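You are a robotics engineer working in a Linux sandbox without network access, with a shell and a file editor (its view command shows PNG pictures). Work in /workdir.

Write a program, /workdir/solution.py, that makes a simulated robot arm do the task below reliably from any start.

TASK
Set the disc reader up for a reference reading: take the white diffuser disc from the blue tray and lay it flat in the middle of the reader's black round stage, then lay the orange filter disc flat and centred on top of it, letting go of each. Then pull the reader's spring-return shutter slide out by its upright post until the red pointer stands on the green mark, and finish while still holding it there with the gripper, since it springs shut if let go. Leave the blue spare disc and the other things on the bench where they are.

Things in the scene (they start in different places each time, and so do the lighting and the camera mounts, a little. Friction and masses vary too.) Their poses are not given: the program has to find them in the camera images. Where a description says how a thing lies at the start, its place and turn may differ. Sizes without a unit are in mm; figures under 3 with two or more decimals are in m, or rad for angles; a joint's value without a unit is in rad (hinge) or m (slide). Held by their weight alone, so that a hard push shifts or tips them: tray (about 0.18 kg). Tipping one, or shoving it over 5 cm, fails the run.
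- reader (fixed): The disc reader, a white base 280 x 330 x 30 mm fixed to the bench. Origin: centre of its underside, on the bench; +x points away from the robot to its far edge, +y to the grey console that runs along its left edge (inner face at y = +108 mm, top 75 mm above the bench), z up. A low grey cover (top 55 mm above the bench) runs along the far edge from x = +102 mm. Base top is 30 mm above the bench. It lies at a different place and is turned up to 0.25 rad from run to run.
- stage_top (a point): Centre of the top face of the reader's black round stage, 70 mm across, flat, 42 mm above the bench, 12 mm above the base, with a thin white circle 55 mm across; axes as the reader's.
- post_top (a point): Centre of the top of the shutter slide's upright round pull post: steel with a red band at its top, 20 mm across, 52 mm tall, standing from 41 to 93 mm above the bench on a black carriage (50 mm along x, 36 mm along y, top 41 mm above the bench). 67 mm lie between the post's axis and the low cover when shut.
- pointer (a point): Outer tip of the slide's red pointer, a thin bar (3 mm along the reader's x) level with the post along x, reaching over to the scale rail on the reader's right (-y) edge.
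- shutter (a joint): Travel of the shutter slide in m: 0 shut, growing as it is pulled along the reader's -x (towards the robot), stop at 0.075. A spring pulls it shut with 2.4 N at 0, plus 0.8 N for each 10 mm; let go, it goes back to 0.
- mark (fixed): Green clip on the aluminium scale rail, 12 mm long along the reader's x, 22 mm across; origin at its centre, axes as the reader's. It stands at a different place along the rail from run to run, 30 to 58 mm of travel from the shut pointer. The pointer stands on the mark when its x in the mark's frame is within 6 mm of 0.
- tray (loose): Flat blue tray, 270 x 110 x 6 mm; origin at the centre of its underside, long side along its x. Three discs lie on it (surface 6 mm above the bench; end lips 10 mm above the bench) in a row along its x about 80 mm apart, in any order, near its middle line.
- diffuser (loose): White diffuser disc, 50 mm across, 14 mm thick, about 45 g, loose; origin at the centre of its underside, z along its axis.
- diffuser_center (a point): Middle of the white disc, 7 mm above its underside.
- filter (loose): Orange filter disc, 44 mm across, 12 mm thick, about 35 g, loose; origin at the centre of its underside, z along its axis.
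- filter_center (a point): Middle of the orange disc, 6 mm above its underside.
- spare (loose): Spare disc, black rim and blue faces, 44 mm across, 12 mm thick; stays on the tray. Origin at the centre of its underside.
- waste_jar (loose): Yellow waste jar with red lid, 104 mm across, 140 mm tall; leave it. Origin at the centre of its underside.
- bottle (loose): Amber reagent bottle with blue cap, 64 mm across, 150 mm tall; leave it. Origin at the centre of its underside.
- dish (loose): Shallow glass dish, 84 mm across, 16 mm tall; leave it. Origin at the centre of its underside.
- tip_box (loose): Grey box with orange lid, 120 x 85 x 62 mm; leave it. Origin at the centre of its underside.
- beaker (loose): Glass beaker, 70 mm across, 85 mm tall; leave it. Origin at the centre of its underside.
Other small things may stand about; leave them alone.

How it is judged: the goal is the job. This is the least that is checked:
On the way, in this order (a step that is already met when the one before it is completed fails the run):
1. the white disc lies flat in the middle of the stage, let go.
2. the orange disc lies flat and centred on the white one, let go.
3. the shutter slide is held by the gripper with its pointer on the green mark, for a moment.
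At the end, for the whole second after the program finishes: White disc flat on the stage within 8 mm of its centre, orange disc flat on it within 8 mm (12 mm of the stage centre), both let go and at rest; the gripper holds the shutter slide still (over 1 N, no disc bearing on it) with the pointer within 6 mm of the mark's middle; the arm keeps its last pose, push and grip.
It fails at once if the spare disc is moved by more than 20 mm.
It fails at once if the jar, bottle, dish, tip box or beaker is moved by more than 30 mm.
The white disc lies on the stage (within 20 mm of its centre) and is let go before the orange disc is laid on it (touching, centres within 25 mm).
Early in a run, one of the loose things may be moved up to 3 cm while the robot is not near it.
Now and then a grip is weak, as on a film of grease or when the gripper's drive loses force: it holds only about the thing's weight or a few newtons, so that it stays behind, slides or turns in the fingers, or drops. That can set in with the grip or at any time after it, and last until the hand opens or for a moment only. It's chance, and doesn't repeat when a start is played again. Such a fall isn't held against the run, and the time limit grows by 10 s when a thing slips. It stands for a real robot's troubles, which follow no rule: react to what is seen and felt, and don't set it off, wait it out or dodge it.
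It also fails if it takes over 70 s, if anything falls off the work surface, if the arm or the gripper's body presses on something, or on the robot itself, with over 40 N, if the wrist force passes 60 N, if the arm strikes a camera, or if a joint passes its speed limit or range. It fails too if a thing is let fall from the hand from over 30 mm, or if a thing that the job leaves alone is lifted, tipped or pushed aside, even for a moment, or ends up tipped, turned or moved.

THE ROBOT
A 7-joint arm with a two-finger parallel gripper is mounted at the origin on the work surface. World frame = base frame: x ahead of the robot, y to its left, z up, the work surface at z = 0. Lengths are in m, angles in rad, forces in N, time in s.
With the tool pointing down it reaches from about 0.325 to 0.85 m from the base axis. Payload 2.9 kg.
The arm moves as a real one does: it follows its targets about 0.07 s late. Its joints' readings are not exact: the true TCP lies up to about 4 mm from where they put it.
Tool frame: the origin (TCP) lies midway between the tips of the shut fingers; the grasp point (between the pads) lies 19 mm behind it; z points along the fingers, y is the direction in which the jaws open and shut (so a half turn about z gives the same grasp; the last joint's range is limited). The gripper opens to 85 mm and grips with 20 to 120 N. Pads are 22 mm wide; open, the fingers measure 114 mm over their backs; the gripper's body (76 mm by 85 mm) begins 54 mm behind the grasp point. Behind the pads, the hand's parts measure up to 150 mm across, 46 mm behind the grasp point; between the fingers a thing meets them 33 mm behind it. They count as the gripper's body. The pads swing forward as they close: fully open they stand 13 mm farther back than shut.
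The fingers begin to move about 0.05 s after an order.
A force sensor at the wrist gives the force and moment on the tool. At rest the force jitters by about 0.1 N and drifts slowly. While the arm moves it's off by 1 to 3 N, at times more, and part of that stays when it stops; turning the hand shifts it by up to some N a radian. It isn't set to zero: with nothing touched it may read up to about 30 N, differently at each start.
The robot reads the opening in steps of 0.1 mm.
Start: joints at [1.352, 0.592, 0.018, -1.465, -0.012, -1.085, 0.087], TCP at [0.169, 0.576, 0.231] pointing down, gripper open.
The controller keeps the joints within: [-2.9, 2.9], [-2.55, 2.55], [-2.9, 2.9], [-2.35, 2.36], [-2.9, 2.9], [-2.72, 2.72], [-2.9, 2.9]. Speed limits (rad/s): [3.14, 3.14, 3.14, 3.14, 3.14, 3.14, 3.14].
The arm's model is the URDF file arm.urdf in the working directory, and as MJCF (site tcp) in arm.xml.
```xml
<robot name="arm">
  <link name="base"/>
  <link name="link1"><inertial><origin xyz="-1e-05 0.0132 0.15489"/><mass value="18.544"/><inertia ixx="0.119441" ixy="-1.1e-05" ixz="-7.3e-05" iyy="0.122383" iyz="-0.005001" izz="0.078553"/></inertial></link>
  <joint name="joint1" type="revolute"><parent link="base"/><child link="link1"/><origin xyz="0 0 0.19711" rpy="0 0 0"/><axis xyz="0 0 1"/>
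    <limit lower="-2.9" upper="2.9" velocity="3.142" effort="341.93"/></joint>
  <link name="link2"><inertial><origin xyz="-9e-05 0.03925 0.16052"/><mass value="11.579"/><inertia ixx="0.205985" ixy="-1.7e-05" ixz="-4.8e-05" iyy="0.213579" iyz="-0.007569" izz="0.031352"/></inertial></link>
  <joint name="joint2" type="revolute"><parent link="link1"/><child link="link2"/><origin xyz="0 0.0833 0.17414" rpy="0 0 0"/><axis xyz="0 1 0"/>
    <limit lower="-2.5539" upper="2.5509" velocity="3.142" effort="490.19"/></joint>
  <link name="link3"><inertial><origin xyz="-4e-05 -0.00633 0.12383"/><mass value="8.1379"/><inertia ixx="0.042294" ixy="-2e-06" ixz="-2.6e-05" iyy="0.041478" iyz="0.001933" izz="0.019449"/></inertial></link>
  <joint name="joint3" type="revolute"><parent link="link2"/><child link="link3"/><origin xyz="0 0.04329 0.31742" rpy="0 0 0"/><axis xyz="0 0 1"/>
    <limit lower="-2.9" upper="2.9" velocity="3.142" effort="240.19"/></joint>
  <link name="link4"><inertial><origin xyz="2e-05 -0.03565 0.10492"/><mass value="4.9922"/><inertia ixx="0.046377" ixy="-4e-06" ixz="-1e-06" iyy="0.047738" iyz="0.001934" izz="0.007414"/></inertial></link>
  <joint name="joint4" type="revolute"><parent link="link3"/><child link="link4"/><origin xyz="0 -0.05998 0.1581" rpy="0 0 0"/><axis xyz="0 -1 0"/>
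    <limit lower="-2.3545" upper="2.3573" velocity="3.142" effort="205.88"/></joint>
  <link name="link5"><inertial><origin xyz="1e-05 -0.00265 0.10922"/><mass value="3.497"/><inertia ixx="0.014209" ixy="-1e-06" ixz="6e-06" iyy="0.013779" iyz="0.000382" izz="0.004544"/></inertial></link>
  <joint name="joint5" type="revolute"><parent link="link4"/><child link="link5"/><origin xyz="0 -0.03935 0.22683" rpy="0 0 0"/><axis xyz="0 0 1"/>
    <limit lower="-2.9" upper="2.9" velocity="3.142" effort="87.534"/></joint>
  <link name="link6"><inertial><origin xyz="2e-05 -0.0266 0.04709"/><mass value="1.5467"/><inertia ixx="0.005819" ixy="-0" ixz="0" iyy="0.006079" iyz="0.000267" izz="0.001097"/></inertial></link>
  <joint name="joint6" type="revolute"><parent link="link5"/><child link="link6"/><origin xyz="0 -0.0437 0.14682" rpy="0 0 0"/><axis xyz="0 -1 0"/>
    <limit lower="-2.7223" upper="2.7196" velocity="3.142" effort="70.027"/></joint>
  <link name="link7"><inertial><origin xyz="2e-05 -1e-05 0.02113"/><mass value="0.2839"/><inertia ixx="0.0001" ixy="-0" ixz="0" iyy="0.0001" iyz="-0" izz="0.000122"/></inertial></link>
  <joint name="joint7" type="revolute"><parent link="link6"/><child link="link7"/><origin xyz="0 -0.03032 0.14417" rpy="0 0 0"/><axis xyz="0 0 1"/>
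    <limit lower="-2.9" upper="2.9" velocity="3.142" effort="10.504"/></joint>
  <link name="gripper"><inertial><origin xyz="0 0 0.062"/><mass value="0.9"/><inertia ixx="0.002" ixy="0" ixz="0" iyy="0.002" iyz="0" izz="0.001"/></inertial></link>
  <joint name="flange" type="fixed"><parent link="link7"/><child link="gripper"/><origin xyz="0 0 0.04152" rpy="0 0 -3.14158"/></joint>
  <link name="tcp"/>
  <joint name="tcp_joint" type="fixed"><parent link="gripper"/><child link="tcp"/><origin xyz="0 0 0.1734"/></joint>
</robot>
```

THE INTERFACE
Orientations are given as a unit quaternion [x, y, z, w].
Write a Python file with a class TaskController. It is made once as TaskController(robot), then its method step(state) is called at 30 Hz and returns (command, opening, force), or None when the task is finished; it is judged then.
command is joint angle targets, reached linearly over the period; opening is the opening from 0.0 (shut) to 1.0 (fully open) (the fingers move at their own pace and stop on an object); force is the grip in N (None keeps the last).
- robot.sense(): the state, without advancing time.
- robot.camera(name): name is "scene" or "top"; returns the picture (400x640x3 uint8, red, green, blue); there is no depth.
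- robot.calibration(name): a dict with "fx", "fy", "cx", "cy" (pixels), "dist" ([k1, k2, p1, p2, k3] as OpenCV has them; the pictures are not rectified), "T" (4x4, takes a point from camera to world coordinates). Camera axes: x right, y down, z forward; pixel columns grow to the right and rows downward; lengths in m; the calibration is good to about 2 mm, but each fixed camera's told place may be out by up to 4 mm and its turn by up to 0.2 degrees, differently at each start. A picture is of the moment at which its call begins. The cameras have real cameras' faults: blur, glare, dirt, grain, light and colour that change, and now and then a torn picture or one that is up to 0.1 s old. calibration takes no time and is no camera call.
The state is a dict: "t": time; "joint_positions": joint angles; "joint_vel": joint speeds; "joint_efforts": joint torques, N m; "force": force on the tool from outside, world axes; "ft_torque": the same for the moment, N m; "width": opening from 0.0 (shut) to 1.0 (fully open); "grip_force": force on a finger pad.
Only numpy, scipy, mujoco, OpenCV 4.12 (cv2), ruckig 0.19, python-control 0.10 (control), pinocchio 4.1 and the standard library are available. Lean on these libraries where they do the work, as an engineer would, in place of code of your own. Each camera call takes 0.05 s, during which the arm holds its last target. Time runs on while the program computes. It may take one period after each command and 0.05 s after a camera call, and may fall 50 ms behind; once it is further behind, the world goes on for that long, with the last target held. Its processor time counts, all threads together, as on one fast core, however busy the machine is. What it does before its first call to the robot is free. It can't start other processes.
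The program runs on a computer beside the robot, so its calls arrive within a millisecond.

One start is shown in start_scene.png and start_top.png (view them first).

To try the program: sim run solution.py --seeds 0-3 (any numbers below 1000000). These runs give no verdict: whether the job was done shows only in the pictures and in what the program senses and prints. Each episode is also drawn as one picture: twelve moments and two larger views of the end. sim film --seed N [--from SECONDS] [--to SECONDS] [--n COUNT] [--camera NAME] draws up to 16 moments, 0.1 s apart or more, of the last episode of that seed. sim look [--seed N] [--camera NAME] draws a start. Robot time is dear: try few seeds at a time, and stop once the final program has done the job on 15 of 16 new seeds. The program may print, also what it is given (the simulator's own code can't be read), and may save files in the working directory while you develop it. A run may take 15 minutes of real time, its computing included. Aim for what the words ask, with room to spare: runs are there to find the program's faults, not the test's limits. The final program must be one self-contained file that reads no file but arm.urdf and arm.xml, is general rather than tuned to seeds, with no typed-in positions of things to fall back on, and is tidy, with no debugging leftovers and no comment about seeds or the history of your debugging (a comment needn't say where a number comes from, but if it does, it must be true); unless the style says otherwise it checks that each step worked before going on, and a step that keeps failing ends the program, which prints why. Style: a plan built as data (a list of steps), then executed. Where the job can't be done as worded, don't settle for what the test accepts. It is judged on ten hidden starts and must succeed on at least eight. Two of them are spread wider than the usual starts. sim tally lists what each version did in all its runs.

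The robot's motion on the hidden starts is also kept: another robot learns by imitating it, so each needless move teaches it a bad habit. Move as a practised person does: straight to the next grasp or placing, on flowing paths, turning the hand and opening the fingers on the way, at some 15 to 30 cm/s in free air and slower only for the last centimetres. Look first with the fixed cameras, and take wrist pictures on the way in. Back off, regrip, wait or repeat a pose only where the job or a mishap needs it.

```bash
cd /workdir; ls -la; cat arm.xml; sim --help; nproc
```

View /workdir/start_scene.png

View /workdir/start_top.png

```text
total 540
drwxr-xr-x  3 agent agent   4096 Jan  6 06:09 .
drwxr-xr-x 23 root  root    4096 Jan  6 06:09 ..
-rw-r--r--  1 agent agent   3506 Jan  1  1970 arm.urdf
-rw-r--r--  1 agent agent   2439 Jan  1  1970 arm.xml
drwxr-xr-x  2 agent agent   4096 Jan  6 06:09 pics
-rw-r--r--  1 agent agent 285332 Jan  1  1970 start_scene.png
-rw-r--r--  1 agent agent 245517 Jan  1  1970 start_top.png
<mujoco model="arm">
  <compiler angle="radian" eulerseq="XYZ"/>
  <worldbody>
    <body name="link1" pos="0 0 0.19711" euler="0 0 0">
      <joint name="joint1" axis="0 0 1" range="-2.9 2.9" armature="8.77"/>
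      <inertial pos="-1e-05 0.0132 0.15489" mass="18.544" fullinertia="0.119441 0.122383 0.078553 -1.1e-05 -7.3e-05 -0.005001"/>
      <body name="link2" pos="0 0.0833 0.17414" euler="0 0 0">
        <joint name="joint2" axis="0 1 0" range="-2.5539 2.5509" armature="25.7"/>
        <inertial pos="-9e-05 0.03925 0.16052" mass="11.579" fullinertia="0.205985 0.213579 0.031352 -1.7e-05 -4.8e-05 -0.007569"/>
        <body name="link3" pos="0 0.04329 0.31742" euler="0 0 0">
          <joint name="joint3" axis="0 0 1" range="-2.9 2.9" armature="4.81"/>
          <inertial pos="-4e-05 -0.00633 0.12383" mass="8.1379" fullinertia="0.042294 0.041478 0.019449 -2e-06 -2.6e-05 0.001933"/>
          <body name="link4" pos="0 -0.05998 0.1581" euler="0 0 0">
            <joint name="joint4" axis="0 -1 0" range="-2.3545 2.3573" armature="4.63"/>
            <inertial pos="2e-05 -0.03565 0.10492" mass="4.9922" fullinertia="0.046377 0.047738 0.007414 -4e-06 -1e-06 0.001934"/>
            <body name="link5" pos="0 -0.03935 0.22683" euler="0 0 0">
              <joint name="joint5" axis="0 0 1" range="-2.9 2.9" armature="0.949"/>
              <inertial pos="1e-05 -0.00265 0.10922" mass="3.497" fullinertia="0.014209 0.013779 0.004544 -1e-06 6e-06 0.000382"/>
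              <body name="link6" pos="0 -0.0437 0.14682" euler="0 0 0">
                <joint name="joint6" axis="0 -1 0" range="-2.7223 2.7196" armature="0.903"/>
                <inertial pos="2e-05 -0.0266 0.04709" mass="1.5467" fullinertia="0.005819 0.006079 0.001097 -0 0 0.000267"/>
                <body name="link7" pos="0 -0.03032 0.14417" euler="0 0 0">
                  <joint name="joint7" axis="0 0 1" range="-2.9 2.9" armature="0.0408"/>
                  <inertial pos="2e-05 -1e-05 0.02113" mass="0.2839" fullinertia="0.0001 0.0001 0.000122 -0 0 -0"/>
                  <body name="gripper" pos="0 0 0.04152" euler="0 0 -3.14158">
                    <inertial pos="0 0 0.062" mass="0.9" diaginertia="0.002 0.002 0.001"/>
                    <site name="tcp" pos="0 0 0.1734"/>
                  </body>
                </body>
              </body>
            </body>
          </body>
        </body>
      </body>
    </body>
  </worldbody>
</mujoco>usage: sim [-h] {run,look,film,tally} ...

positional arguments:
  {run,look,film,tally}

options:
  -h, --help            show this help message and exit
4
```

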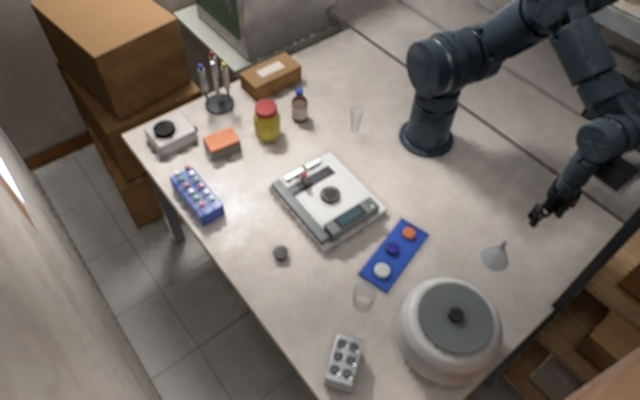

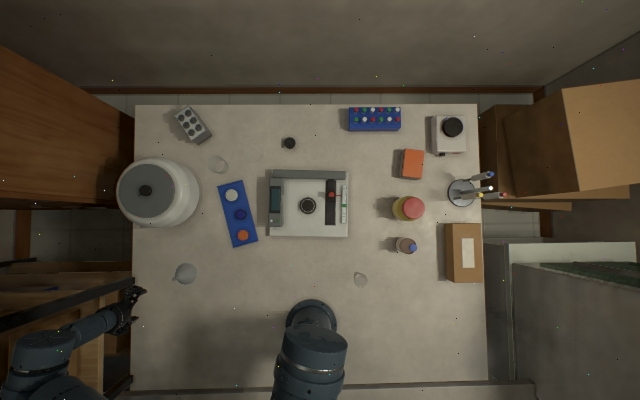

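```bash
cd /workdir; for c in run look film tally; do sim $c --help; done; ls pics; python -c "
import cv2
a=cv2.imread('start_top.png')[150:260,200:370];b=cv2.imread('start_scene.png')[140:300,260:440]
cv2.imwrite('pics/zt.png',cv2.resize(a,None,fx=7,fy=7,interpolation=cv2.INTER_CUBIC));cv2.imwrite('pics/zs.png',cv2.resize(b,None,fx=6,fy=6,interpolation=cv2.INTER_CUBIC))"
```

View /workdir/pics/zt.png

View /workdir/pics/zs.png

```text
usage: sim run [-h] [--seeds SEEDS] [--film] program

positional arguments:
  program

options:
  -h, --help     show this help message and exit
  --seeds SEEDS
  --film
usage: sim look [-h] [--seed SEED] [--camera CAMERA]

options:
  -h, --help       show this help message and exit
  --seed SEED
  --camera CAMERA
usage: sim film [-h] [--seed SEED] [--from START] [--to STOP] [--n N]
                [--camera CAMERA]

options:
  -h, --help       show this help message and exit
  --seed SEED
  --from START
  --to STOP
  --n N
  --camera CAMERA
usage: sim tally [-h] [program]

positional arguments:
  program

options:
  -h, --help  show this help message and exit
```

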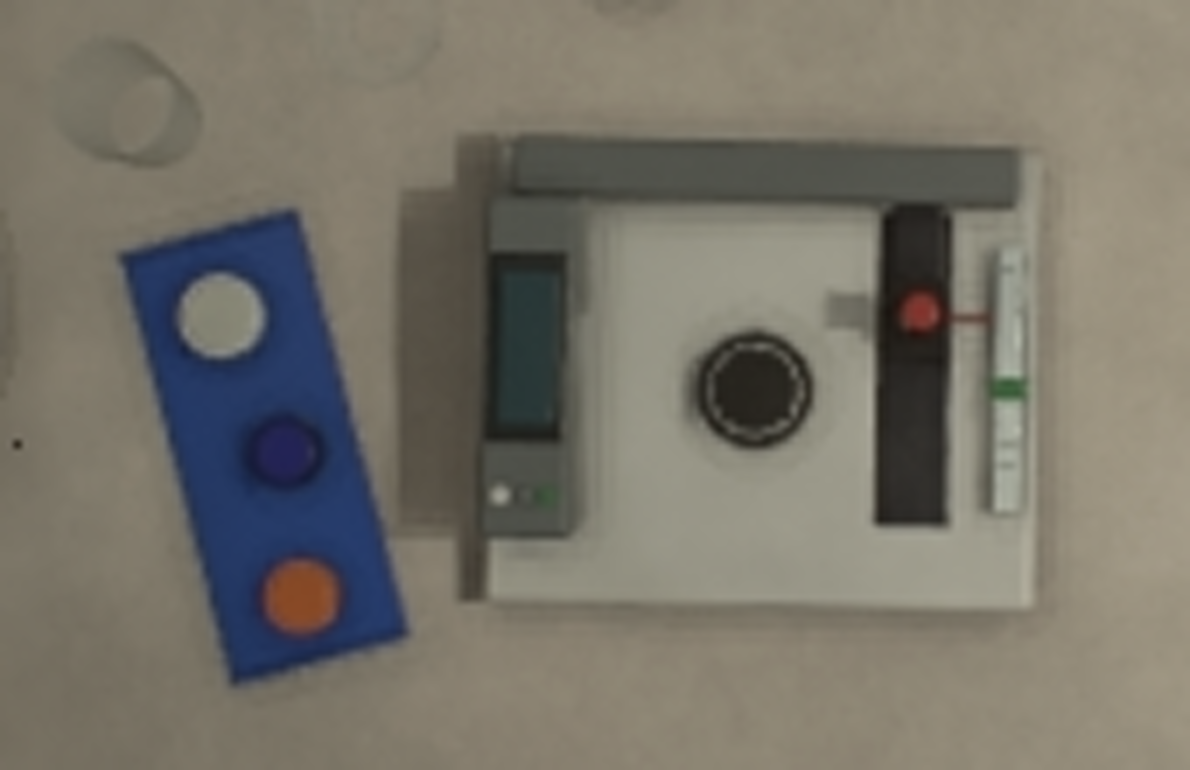

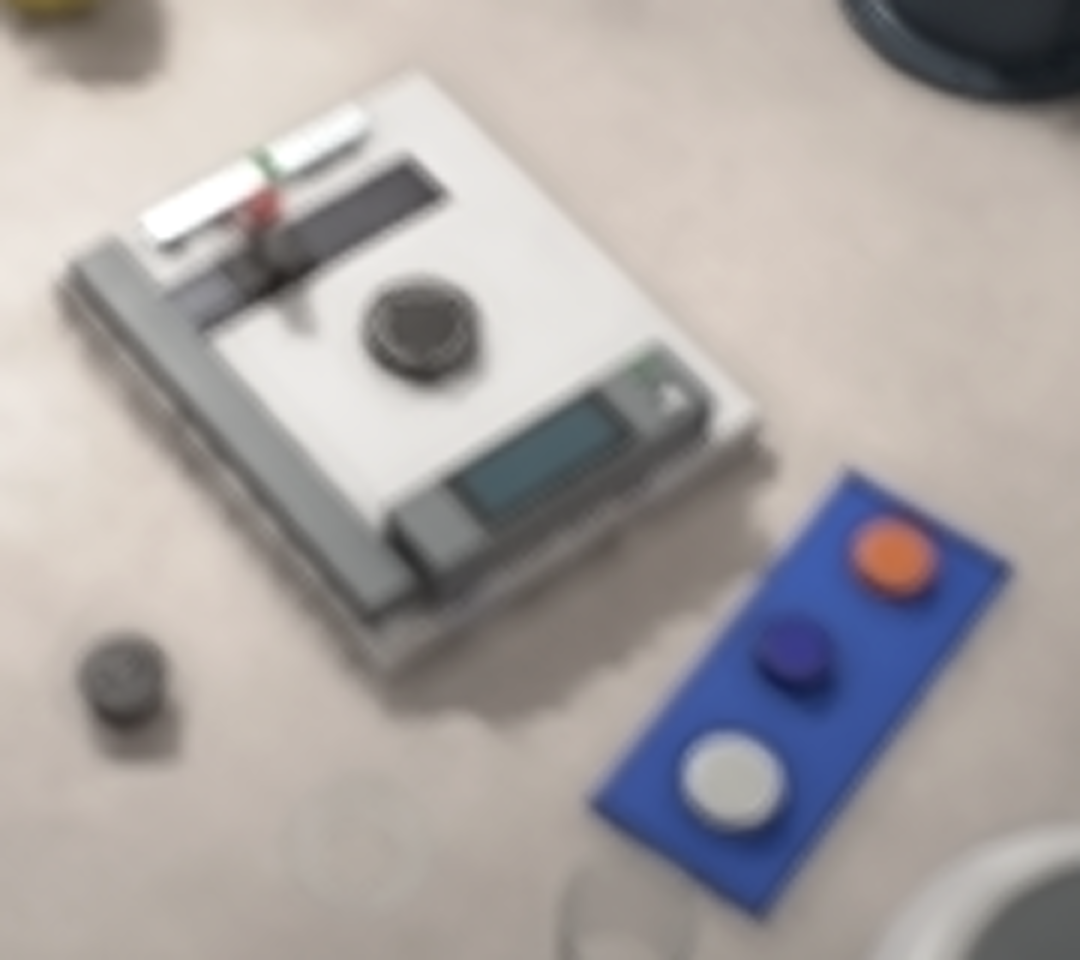

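```bash
cd /workdir; mkdir -p data; cat > cap.py <<'E'
import numpy as np, pickle, time
class TaskController:
    def __init__(s, r):
        s.r=r
        st=r.sense()
        d={'st':st,'cal':{n:r.calibration(n) for n in('top','scene')},'top':[r.camera('top') for _ in range(3)],'scene':[r.camera('scene') for _ in range(3)]}
        pickle.dump(d,open('data/cap_%d.pkl'%(time.time()*1000),'wb'))
        np.set_printoptions(precision=4,suppress=True)
        print(st,d['cal'])
    def step(s,st): return None
E
time sim run cap.py --seeds 0-1; ls data pics
```

```text
seed 0: ran (1.6 s)
  peaks (forces smoothed over 0.04 s; joint_speed as a share of its limit): {'wrist_N': 0.7, 'joint_speed': 0.0}
  printed:
    {'t': 0.0, 'joint_positions': array([ 1.3516,  0.6022,  0.0201, -1.4715, -0.0105, -1.0849,  0.0872]), 'joint_vel': array([-0.0099, -0.0032, -0.0088,  0.0026, -0.002 ,  0.0015, -0.0004]), 'joint_efforts': array([ -0.2807, -82.6058,  -7.1174,  22.3998,  -1.7477,  -0.0472,
             0.008 ]), 'force': array([  3.5541,   6.7549, -11.3096]), 'ft_torque': array([ 0.1724, -0.2196, -0.0805]), 'grip_force': 0.0, 'width': 1.0001170960187353} {'top': {'fx': 291.1222222222222, 'fy': 291.1222222222222, 'cx': 322.73333333333335, 'cy': 202.82222222222222, 'dist': array([0., 0., 0., 0., 0.]), 'T': array([[-0.0059, -0.9977,  0.0671,  0.4404],
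           [-1.    ,  0.0058, -0.0027, -0.0492],
           [ 0.0023, -0.0671, -0.9977,  1.2195],
           [ 0.    ,  0.    ,  0.    ,  1.    ]])}, 'scene': {'fx': 494.19, 'fy': 494.19, 'cx': 316.42, 'cy': 177.2, 'dist': array([0., 0., 0., 0., 0.]), 'T': array([[-0.7645,  0.5061, -0.3993,  1.191 ],
           [ 0.6446,  0.6062, -0.4658,  0.7705],
           [ 0.0063, -0.6135, -0.7897,  1.438 ],
           [ 0.    ,  0.    ,  0.    ,  1.    ]])}}
seed 1: ran (1.6 s)
  peaks (forces smoothed over 0.04 s; joint_speed as a share of its limit): {'wrist_N': 0.7, 'joint_speed': 0.0}
  printed:
    {'t': 0.0, 'joint_positions': array([ 1.3516,  0.6022,  0.0201, -1.4715, -0.0105, -1.0849,  0.0872]), 'joint_vel': array([-0.0098, -0.003 , -0.0076,  0.0032, -0.0019,  0.0011, -0.0002]), 'joint_efforts': array([ -0.2796, -82.5971,  -7.1133,  22.4101,  -1.74  ,  -0.0439,
             0.0078]), 'force': array([ 0.9849, -6.4938, -2.9178]), 'ft_torque': array([-0.069 ,  0.0064, -0.0683]), 'grip_force': 0.0, 'width': 1.0001170960187353} {'top': {'fx': 291.1222222222222, 'fy': 291.1222222222222, 'cx': 322.73333333333335, 'cy': 202.82222222222222, 'dist': array([0., 0., 0., 0., 0.]), 'T': array([[-0.0202, -0.9968,  0.0768,  0.4253],
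           [-0.9998,  0.0202, -0.0006, -0.0394],
           [-0.001 , -0.0768, -0.997 ,  1.2421],
           [ 0.    ,  0.    ,  0.    ,  1.    ]])}, 'scene': {'fx': 494.19, 'fy': 494.19, 'cx': 316.42, 'cy': 177.2, 'dist': array([0., 0., 0., 0., 0.]), 'T': array([[-0.7516,  0.5187, -0.4076,  1.1929],
           [ 0.6596,  0.5954, -0.4587,  0.7485],
           [ 0.0048, -0.6136, -0.7896,  1.4015],
           [ 0.    ,  0.    ,  0.    ,  1.    ]])}}
2 run
data:
cap_1799215827493.pkl
cap_1799215827623.pkl

pics:
zs.png
zt.png

real	0m6.353s
user	0m0.024s
sys	0m0.004s
```

```bash
cd /workdir; sim run cap.py --seeds 2-19 | grep -c ran; cat > mont.py <<'E'
import pickle,glob,cv2,numpy as np
fs=sorted(glob.glob('data/cap_*.pkl'));D=[pickle.load(open(f,'rb')) for f in fs]
t=[cv2.resize(d['top'][0][80:340,120:500,::-1],None,fx=1.25,fy=1.25) for d in D]
cv2.imwrite('pics/mt.png',np.vstack([np.hstack(t[i:i+4]) for i in range(0,20,4)]))
t=[d['scene'][0][50:390,150:600,::-1] for d in D]
cv2.imwrite('pics/ms.png',np.vstack([np.hstack(t[i:i+4]) for i in range(0,20,4)]))
for d in D: print(d['cal']['top']['T'][:3,3],d['cal']['top']['dist'],d['cal']['top']['fx'],d['cal']['scene']['T'][:3,3])
E
python mont.py; ls . pics
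```

View /workdir/pics/mt.png

View /workdir/pics/ms.png

```text
18
[ 0.44037829 -0.04918924  1.21949444] [0. 0. 0. 0. 0.] 291.1222222222222 [1.19098393 0.77046749 1.43799852]
[ 0.42534582 -0.03937166  1.24214182] [0. 0. 0. 0. 0.] 291.1222222222222 [1.19291212 0.74846953 1.40153938]
[ 0.42599175 -0.05218419  1.24640482] [0. 0. 0. 0. 0.] 291.1222222222222 [1.20729125 0.78480962 1.42480897]
[ 0.44828437 -0.03838266  1.24654898] [0. 0. 0. 0. 0.] 291.1222222222222 [1.20950621 0.75912053 1.42688082]
[ 0.43502193 -0.0214599   1.24521672] [0. 0. 0. 0. 0.] 291.1222222222222 [1.21093314 0.77501295 1.42575071]
[ 0.43426064 -0.02687582  1.23349004] [0. 0. 0. 0. 0.] 291.1222222222222 [1.1963612  0.75699838 1.42470429]
[ 0.45630443 -0.0293008   1.23634066] [0. 0. 0. 0. 0.] 291.1222222222222 [1.22313978 0.76848802 1.39997722]
[ 0.46231163 -0.05337288  1.2344683 ] [0. 0. 0. 0. 0.] 291.1222222222222 [1.19217568 0.76298456 1.43082388]
[ 0.4334071  -0.04053078  1.24584793] [0. 0. 0. 0. 0.] 291.1222222222222 [1.19975312 0.77640956 1.41166445]
[ 0.42264492 -0.04774175  1.22564024] [0. 0. 0. 0. 0.] 291.1222222222222 [1.18576812 0.75163501 1.4002209 ]
[ 0.43235964 -0.04682107  1.2518775 ] [0. 0. 0. 0. 0.] 291.1222222222222 [1.18608505 0.78635088 1.42455666]
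[ 0.46096247 -0.04724348  1.25201801] [0. 0. 0. 0. 0.] 291.1222222222222 [1.19416755 0.77356003 1.42264801]
[ 0.44494909 -0.03235156  1.23516028] [0. 0. 0. 0. 0.] 291.1222222222222 [1.19785552 0.77460609 1.43563723]
[ 0.45862379 -0.04228009  1.24713688] [0. 0. 0. 0. 0.] 291.1222222222222 [1.21610885 0.77005011 1.42847965]
[ 0.43062853 -0.034523    1.24592533] [0. 0. 0. 0. 0.] 291.1222222222222 [1.19360942 0.74543851 1.41168882]
[ 0.45575564 -0.0409082   1.23858583] [0. 0. 0. 0. 0.] 291.1222222222222 [1.21033295 0.75860837 1.41838805]
[ 0.43668407 -0.06139382  1.24317836] [0. 0. 0. 0. 0.] 291.1222222222222 [1.21469635 0.76548429 1.41327975]
[ 0.46346982 -0.0277424   1.23185977] [0. 0. 0. 0. 0.] 291.1222222222222 [1.20290976 0.75307545 1.42376038]
[ 0.4444083  -0.05588632  1.24630661] [0. 0. 0. 0. 0.] 291.1222222222222 [1.20321831 0.773183   1.40587924]
[ 0.45688471 -0.04757925  1.2412454 ] [0. 0. 0. 0. 0.] 291.1222222222222 [1.22015246 0.76230083 1.41501862]
.:
arm.urdf
arm.xml
cap.py
data
mont.py
pics
start_scene.png
start_top.png

pics:
ms.png
mt.png
zs.png
zt.png
```

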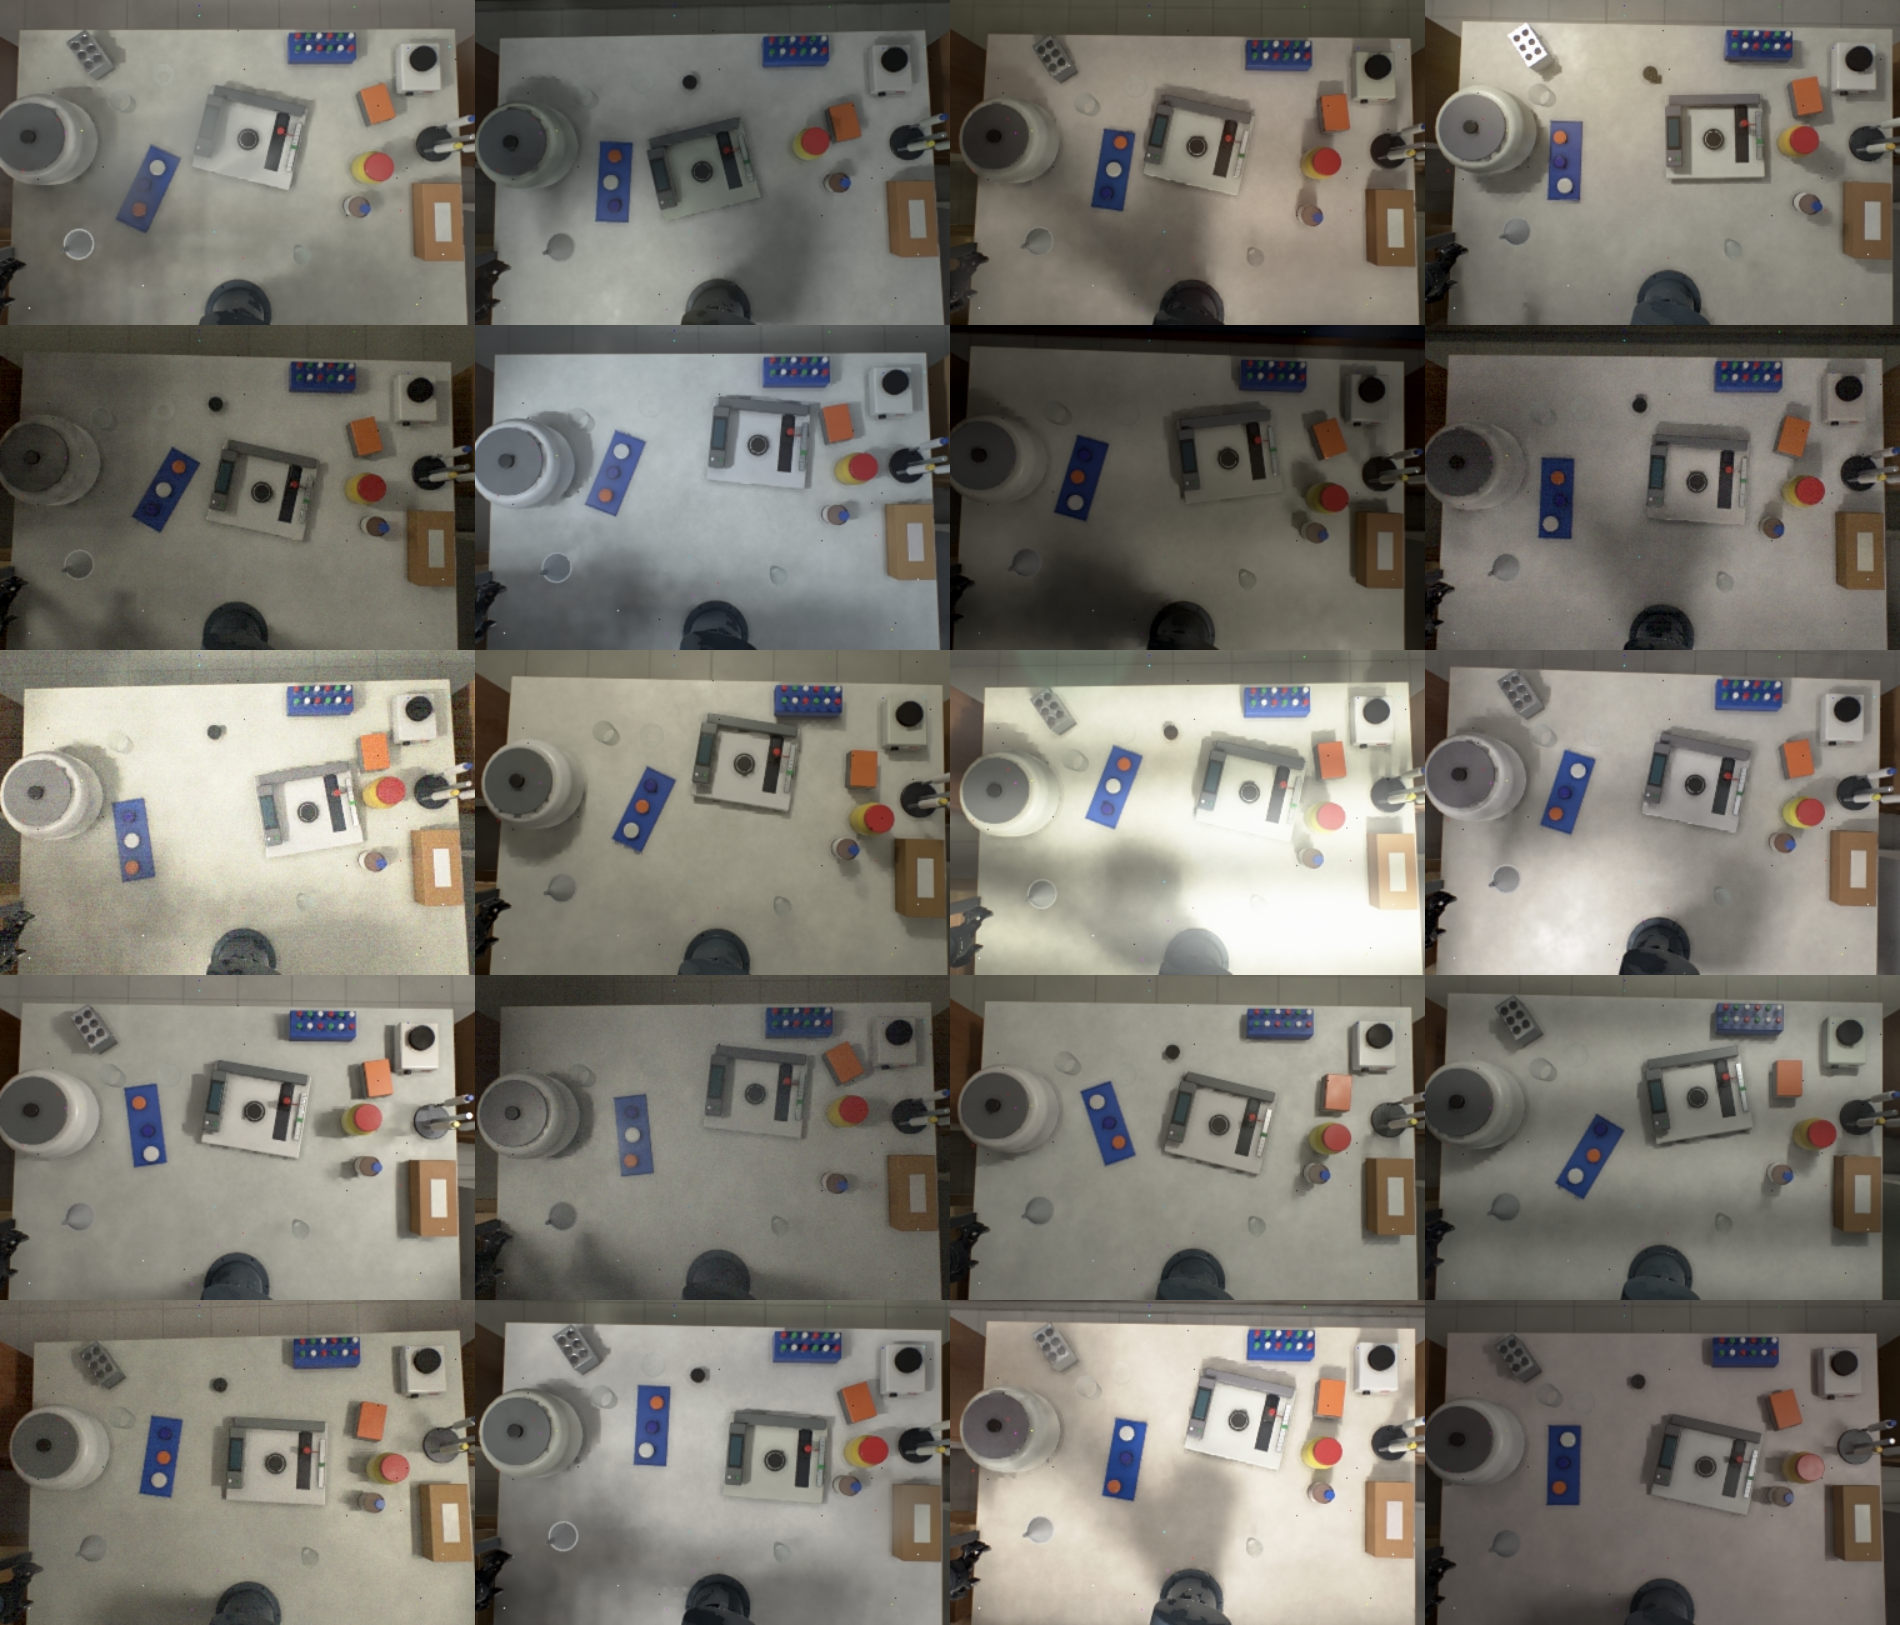

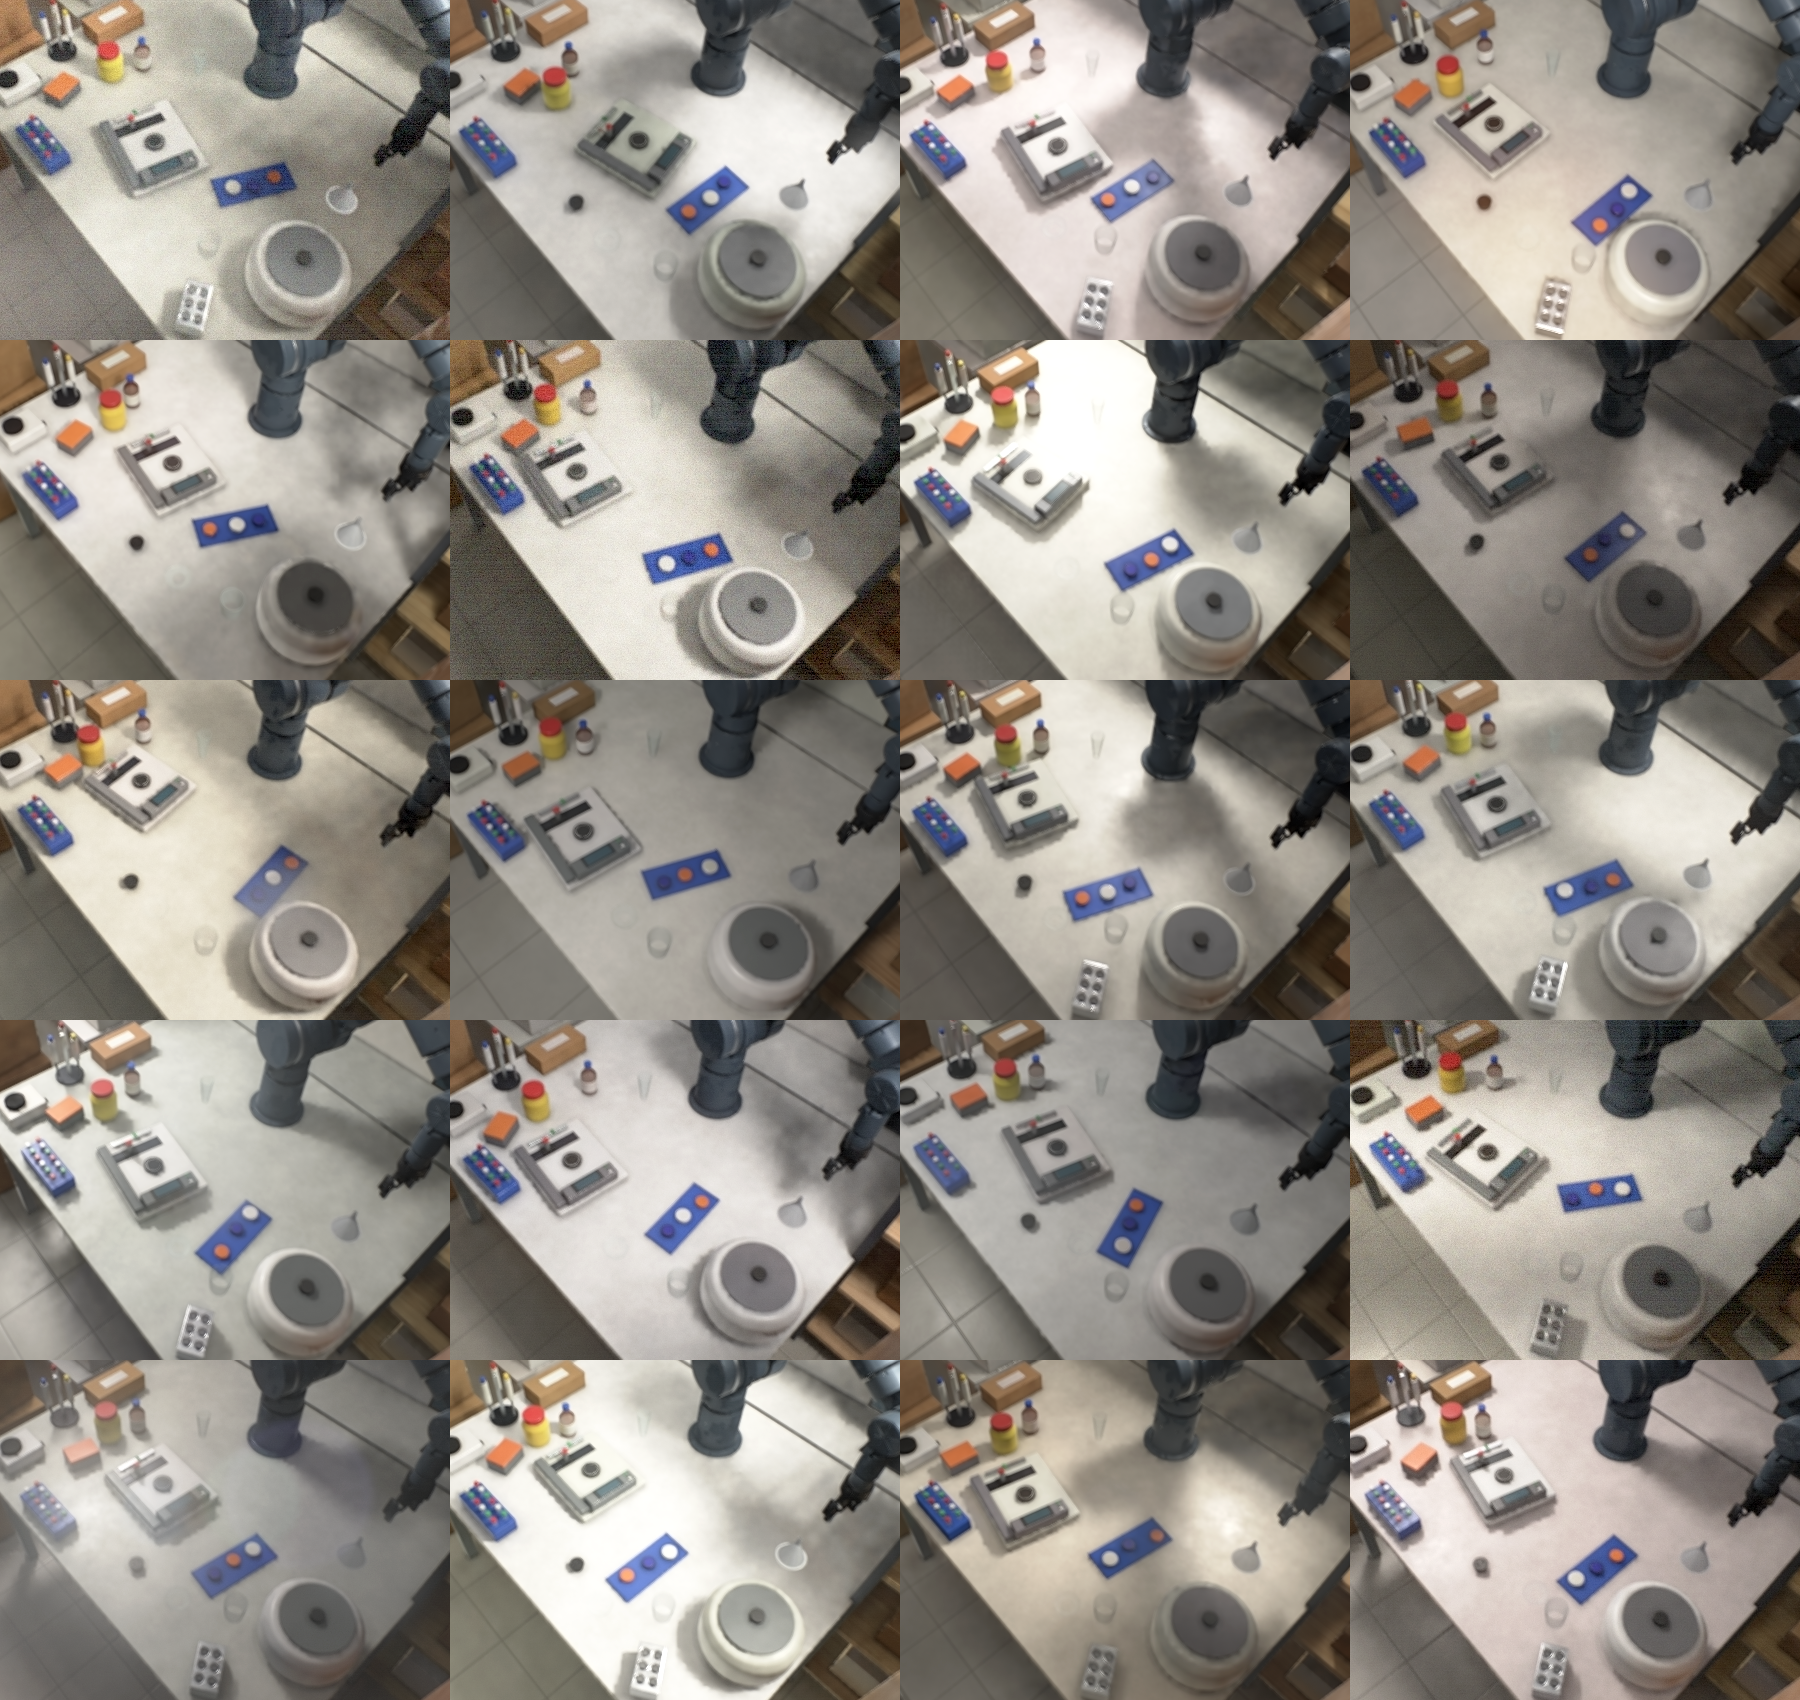

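```bash
cd /workdir; cat > geo.py <<'E'
import pickle,glob,cv2,numpy as np
from scipy.optimize import minimize
fs=sorted(glob.glob('data/cap_*.pkl'));D=[pickle.load(open(f,'rb')) for f in fs]
def proj(c,P):
    T=c['T'];p=(P-T[:3,3])@T[:3,:3]
    return np.stack([c['fx']*p[...,0]/p[...,2]+c['cx'],c['fy']*p[...,1]/p[...,2]+c['cy']],-1).astype('f4')
def rect(c,im,x,y,a,z,hx,hy,res):
    u,v=np.meshgrid(np.arange(hy,-hy-1e-9,-res),np.arange(hx,-hx-1e-9,-res))
    P=np.stack([x+v*np.cos(a)-u*np.sin(a),y+v*np.sin(a)+u*np.cos(a),0*u+z],-1)
    return cv2.remap(im,proj(c,P),None,cv2.INTER_CUBIC),v,u
def tpl(v,u):
    t=np.ones_like(v)
    t[v>.102]=.5;t[(u>.108)&(v>-.1)]=.4
    t[np.hypot(v+.01,u)<.035]=.1
    t[(abs(u+.098)<.02)&(v>-.09)&(v<.102)]=.1
    return t.astype('f4')
R=[]
for d in D:
    c=d['cal']['top'];g=np.log(np.mean(d['top'],0).mean(2)+10).astype('f4')
    W,v,u=rect(c,g,.55,0,0,.04,.36,.5,.004);best=(-1,)
    for a in np.arange(-.4,.41,.03):
        uu,vv=np.meshgrid(np.arange(.14,-.1401,-.004),np.arange(.12,-.1201,-.004))
        t=tpl(vv*np.cos(a)+uu*np.sin(a),-vv*np.sin(a)+uu*np.cos(a))
        _,m,_,l=cv2.minMaxLoc(cv2.matchTemplate(W,t,cv2.TM_CCOEFF_NORMED))
        if m>best[0]:best=(m,.55+v[l[1]+30,0],u[0,l[0]+35],a)
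    R.append((c,g,np.array(best[1:]),np.mean(d['top'],0).astype('f4')));print(np.round(best,3))
for it in range(3):
    ref=np.mean([rect(c,g,*p,.036,.13,.155,.002)[0] for c,g,p,_ in R],0)
    for c,g,p,_ in R:
        f=lambda q:-np.corrcoef(rect(c,g,*(p+q*[1,1,5]),.036,.13,.155,.002)[0].ravel(),ref.ravel())[0,1]
        p+=minimize(f,np.zeros(3),method='Nelder-Mead',options=dict(initial_simplex=np.vstack([np.zeros(3),np.eye(3)*.002]),xatol=1e-4)).x*[1,1,5]
A=np.mean([(lambda r:r/r.mean()*130)(rect(c,im,*p,.036,.16,.19,.00033333)[0]) for c,g,p,im in R],0)
A=np.clip(A[...,::-1],0,255).astype('u1').copy()
for k in range(-15,16):
    cv2.putText(A,str(k*10),(0,480-k*30+4),0,.35,(0,0,255));A[480-k*30,28::6]=(0,200,255)
for k in range(-18,19,2):
    cv2.putText(A,str(k*10),(570-k*30-10,12),0,.35,(0,0,255));A[::6,570-k*30]=(0,200,255)
cv2.imwrite('pics/avg.png',A)
pickle.dump([p for _,_,p,_ in R],open('data/poses.pkl','wb'))
E
python geo.py
```

View /workdir/pics/avg.png

```text
[ 0.838  0.578 -0.032 -0.25 ]
[0.834 0.47  0.052 0.26 ]
[ 0.887  0.558 -0.008 -0.19 ]
[ 0.785  0.558 -0.136  0.05 ]
[ 0.842  0.486 -0.076 -0.19 ]
[ 0.839  0.63  -0.144 -0.1  ]
[ 0.865  0.594 -0.132  0.14 ]
[ 0.865  0.522 -0.112 -0.04 ]
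[ 0.817  0.502 -0.22   0.14 ]
[ 0.811  0.654 -0.072 -0.1  ]
[ 0.802  0.566 -0.184 -0.22 ]
[ 0.869  0.57  -0.108 -0.16 ]
[ 0.884  0.586 -0.048 -0.16 ]
[ 0.835  0.638 -0.128 -0.1  ]
[ 0.839  0.526 -0.076 -0.22 ]
[ 0.835  0.606 -0.104  0.2  ]
[ 0.886  0.506 -0.1   -0.07 ]
[ 0.829  0.494 -0.172 -0.04 ]
[ 0.864  0.618 -0.14  -0.19 ]
[ 0.845  0.494 -0.14  -0.19 ]
```

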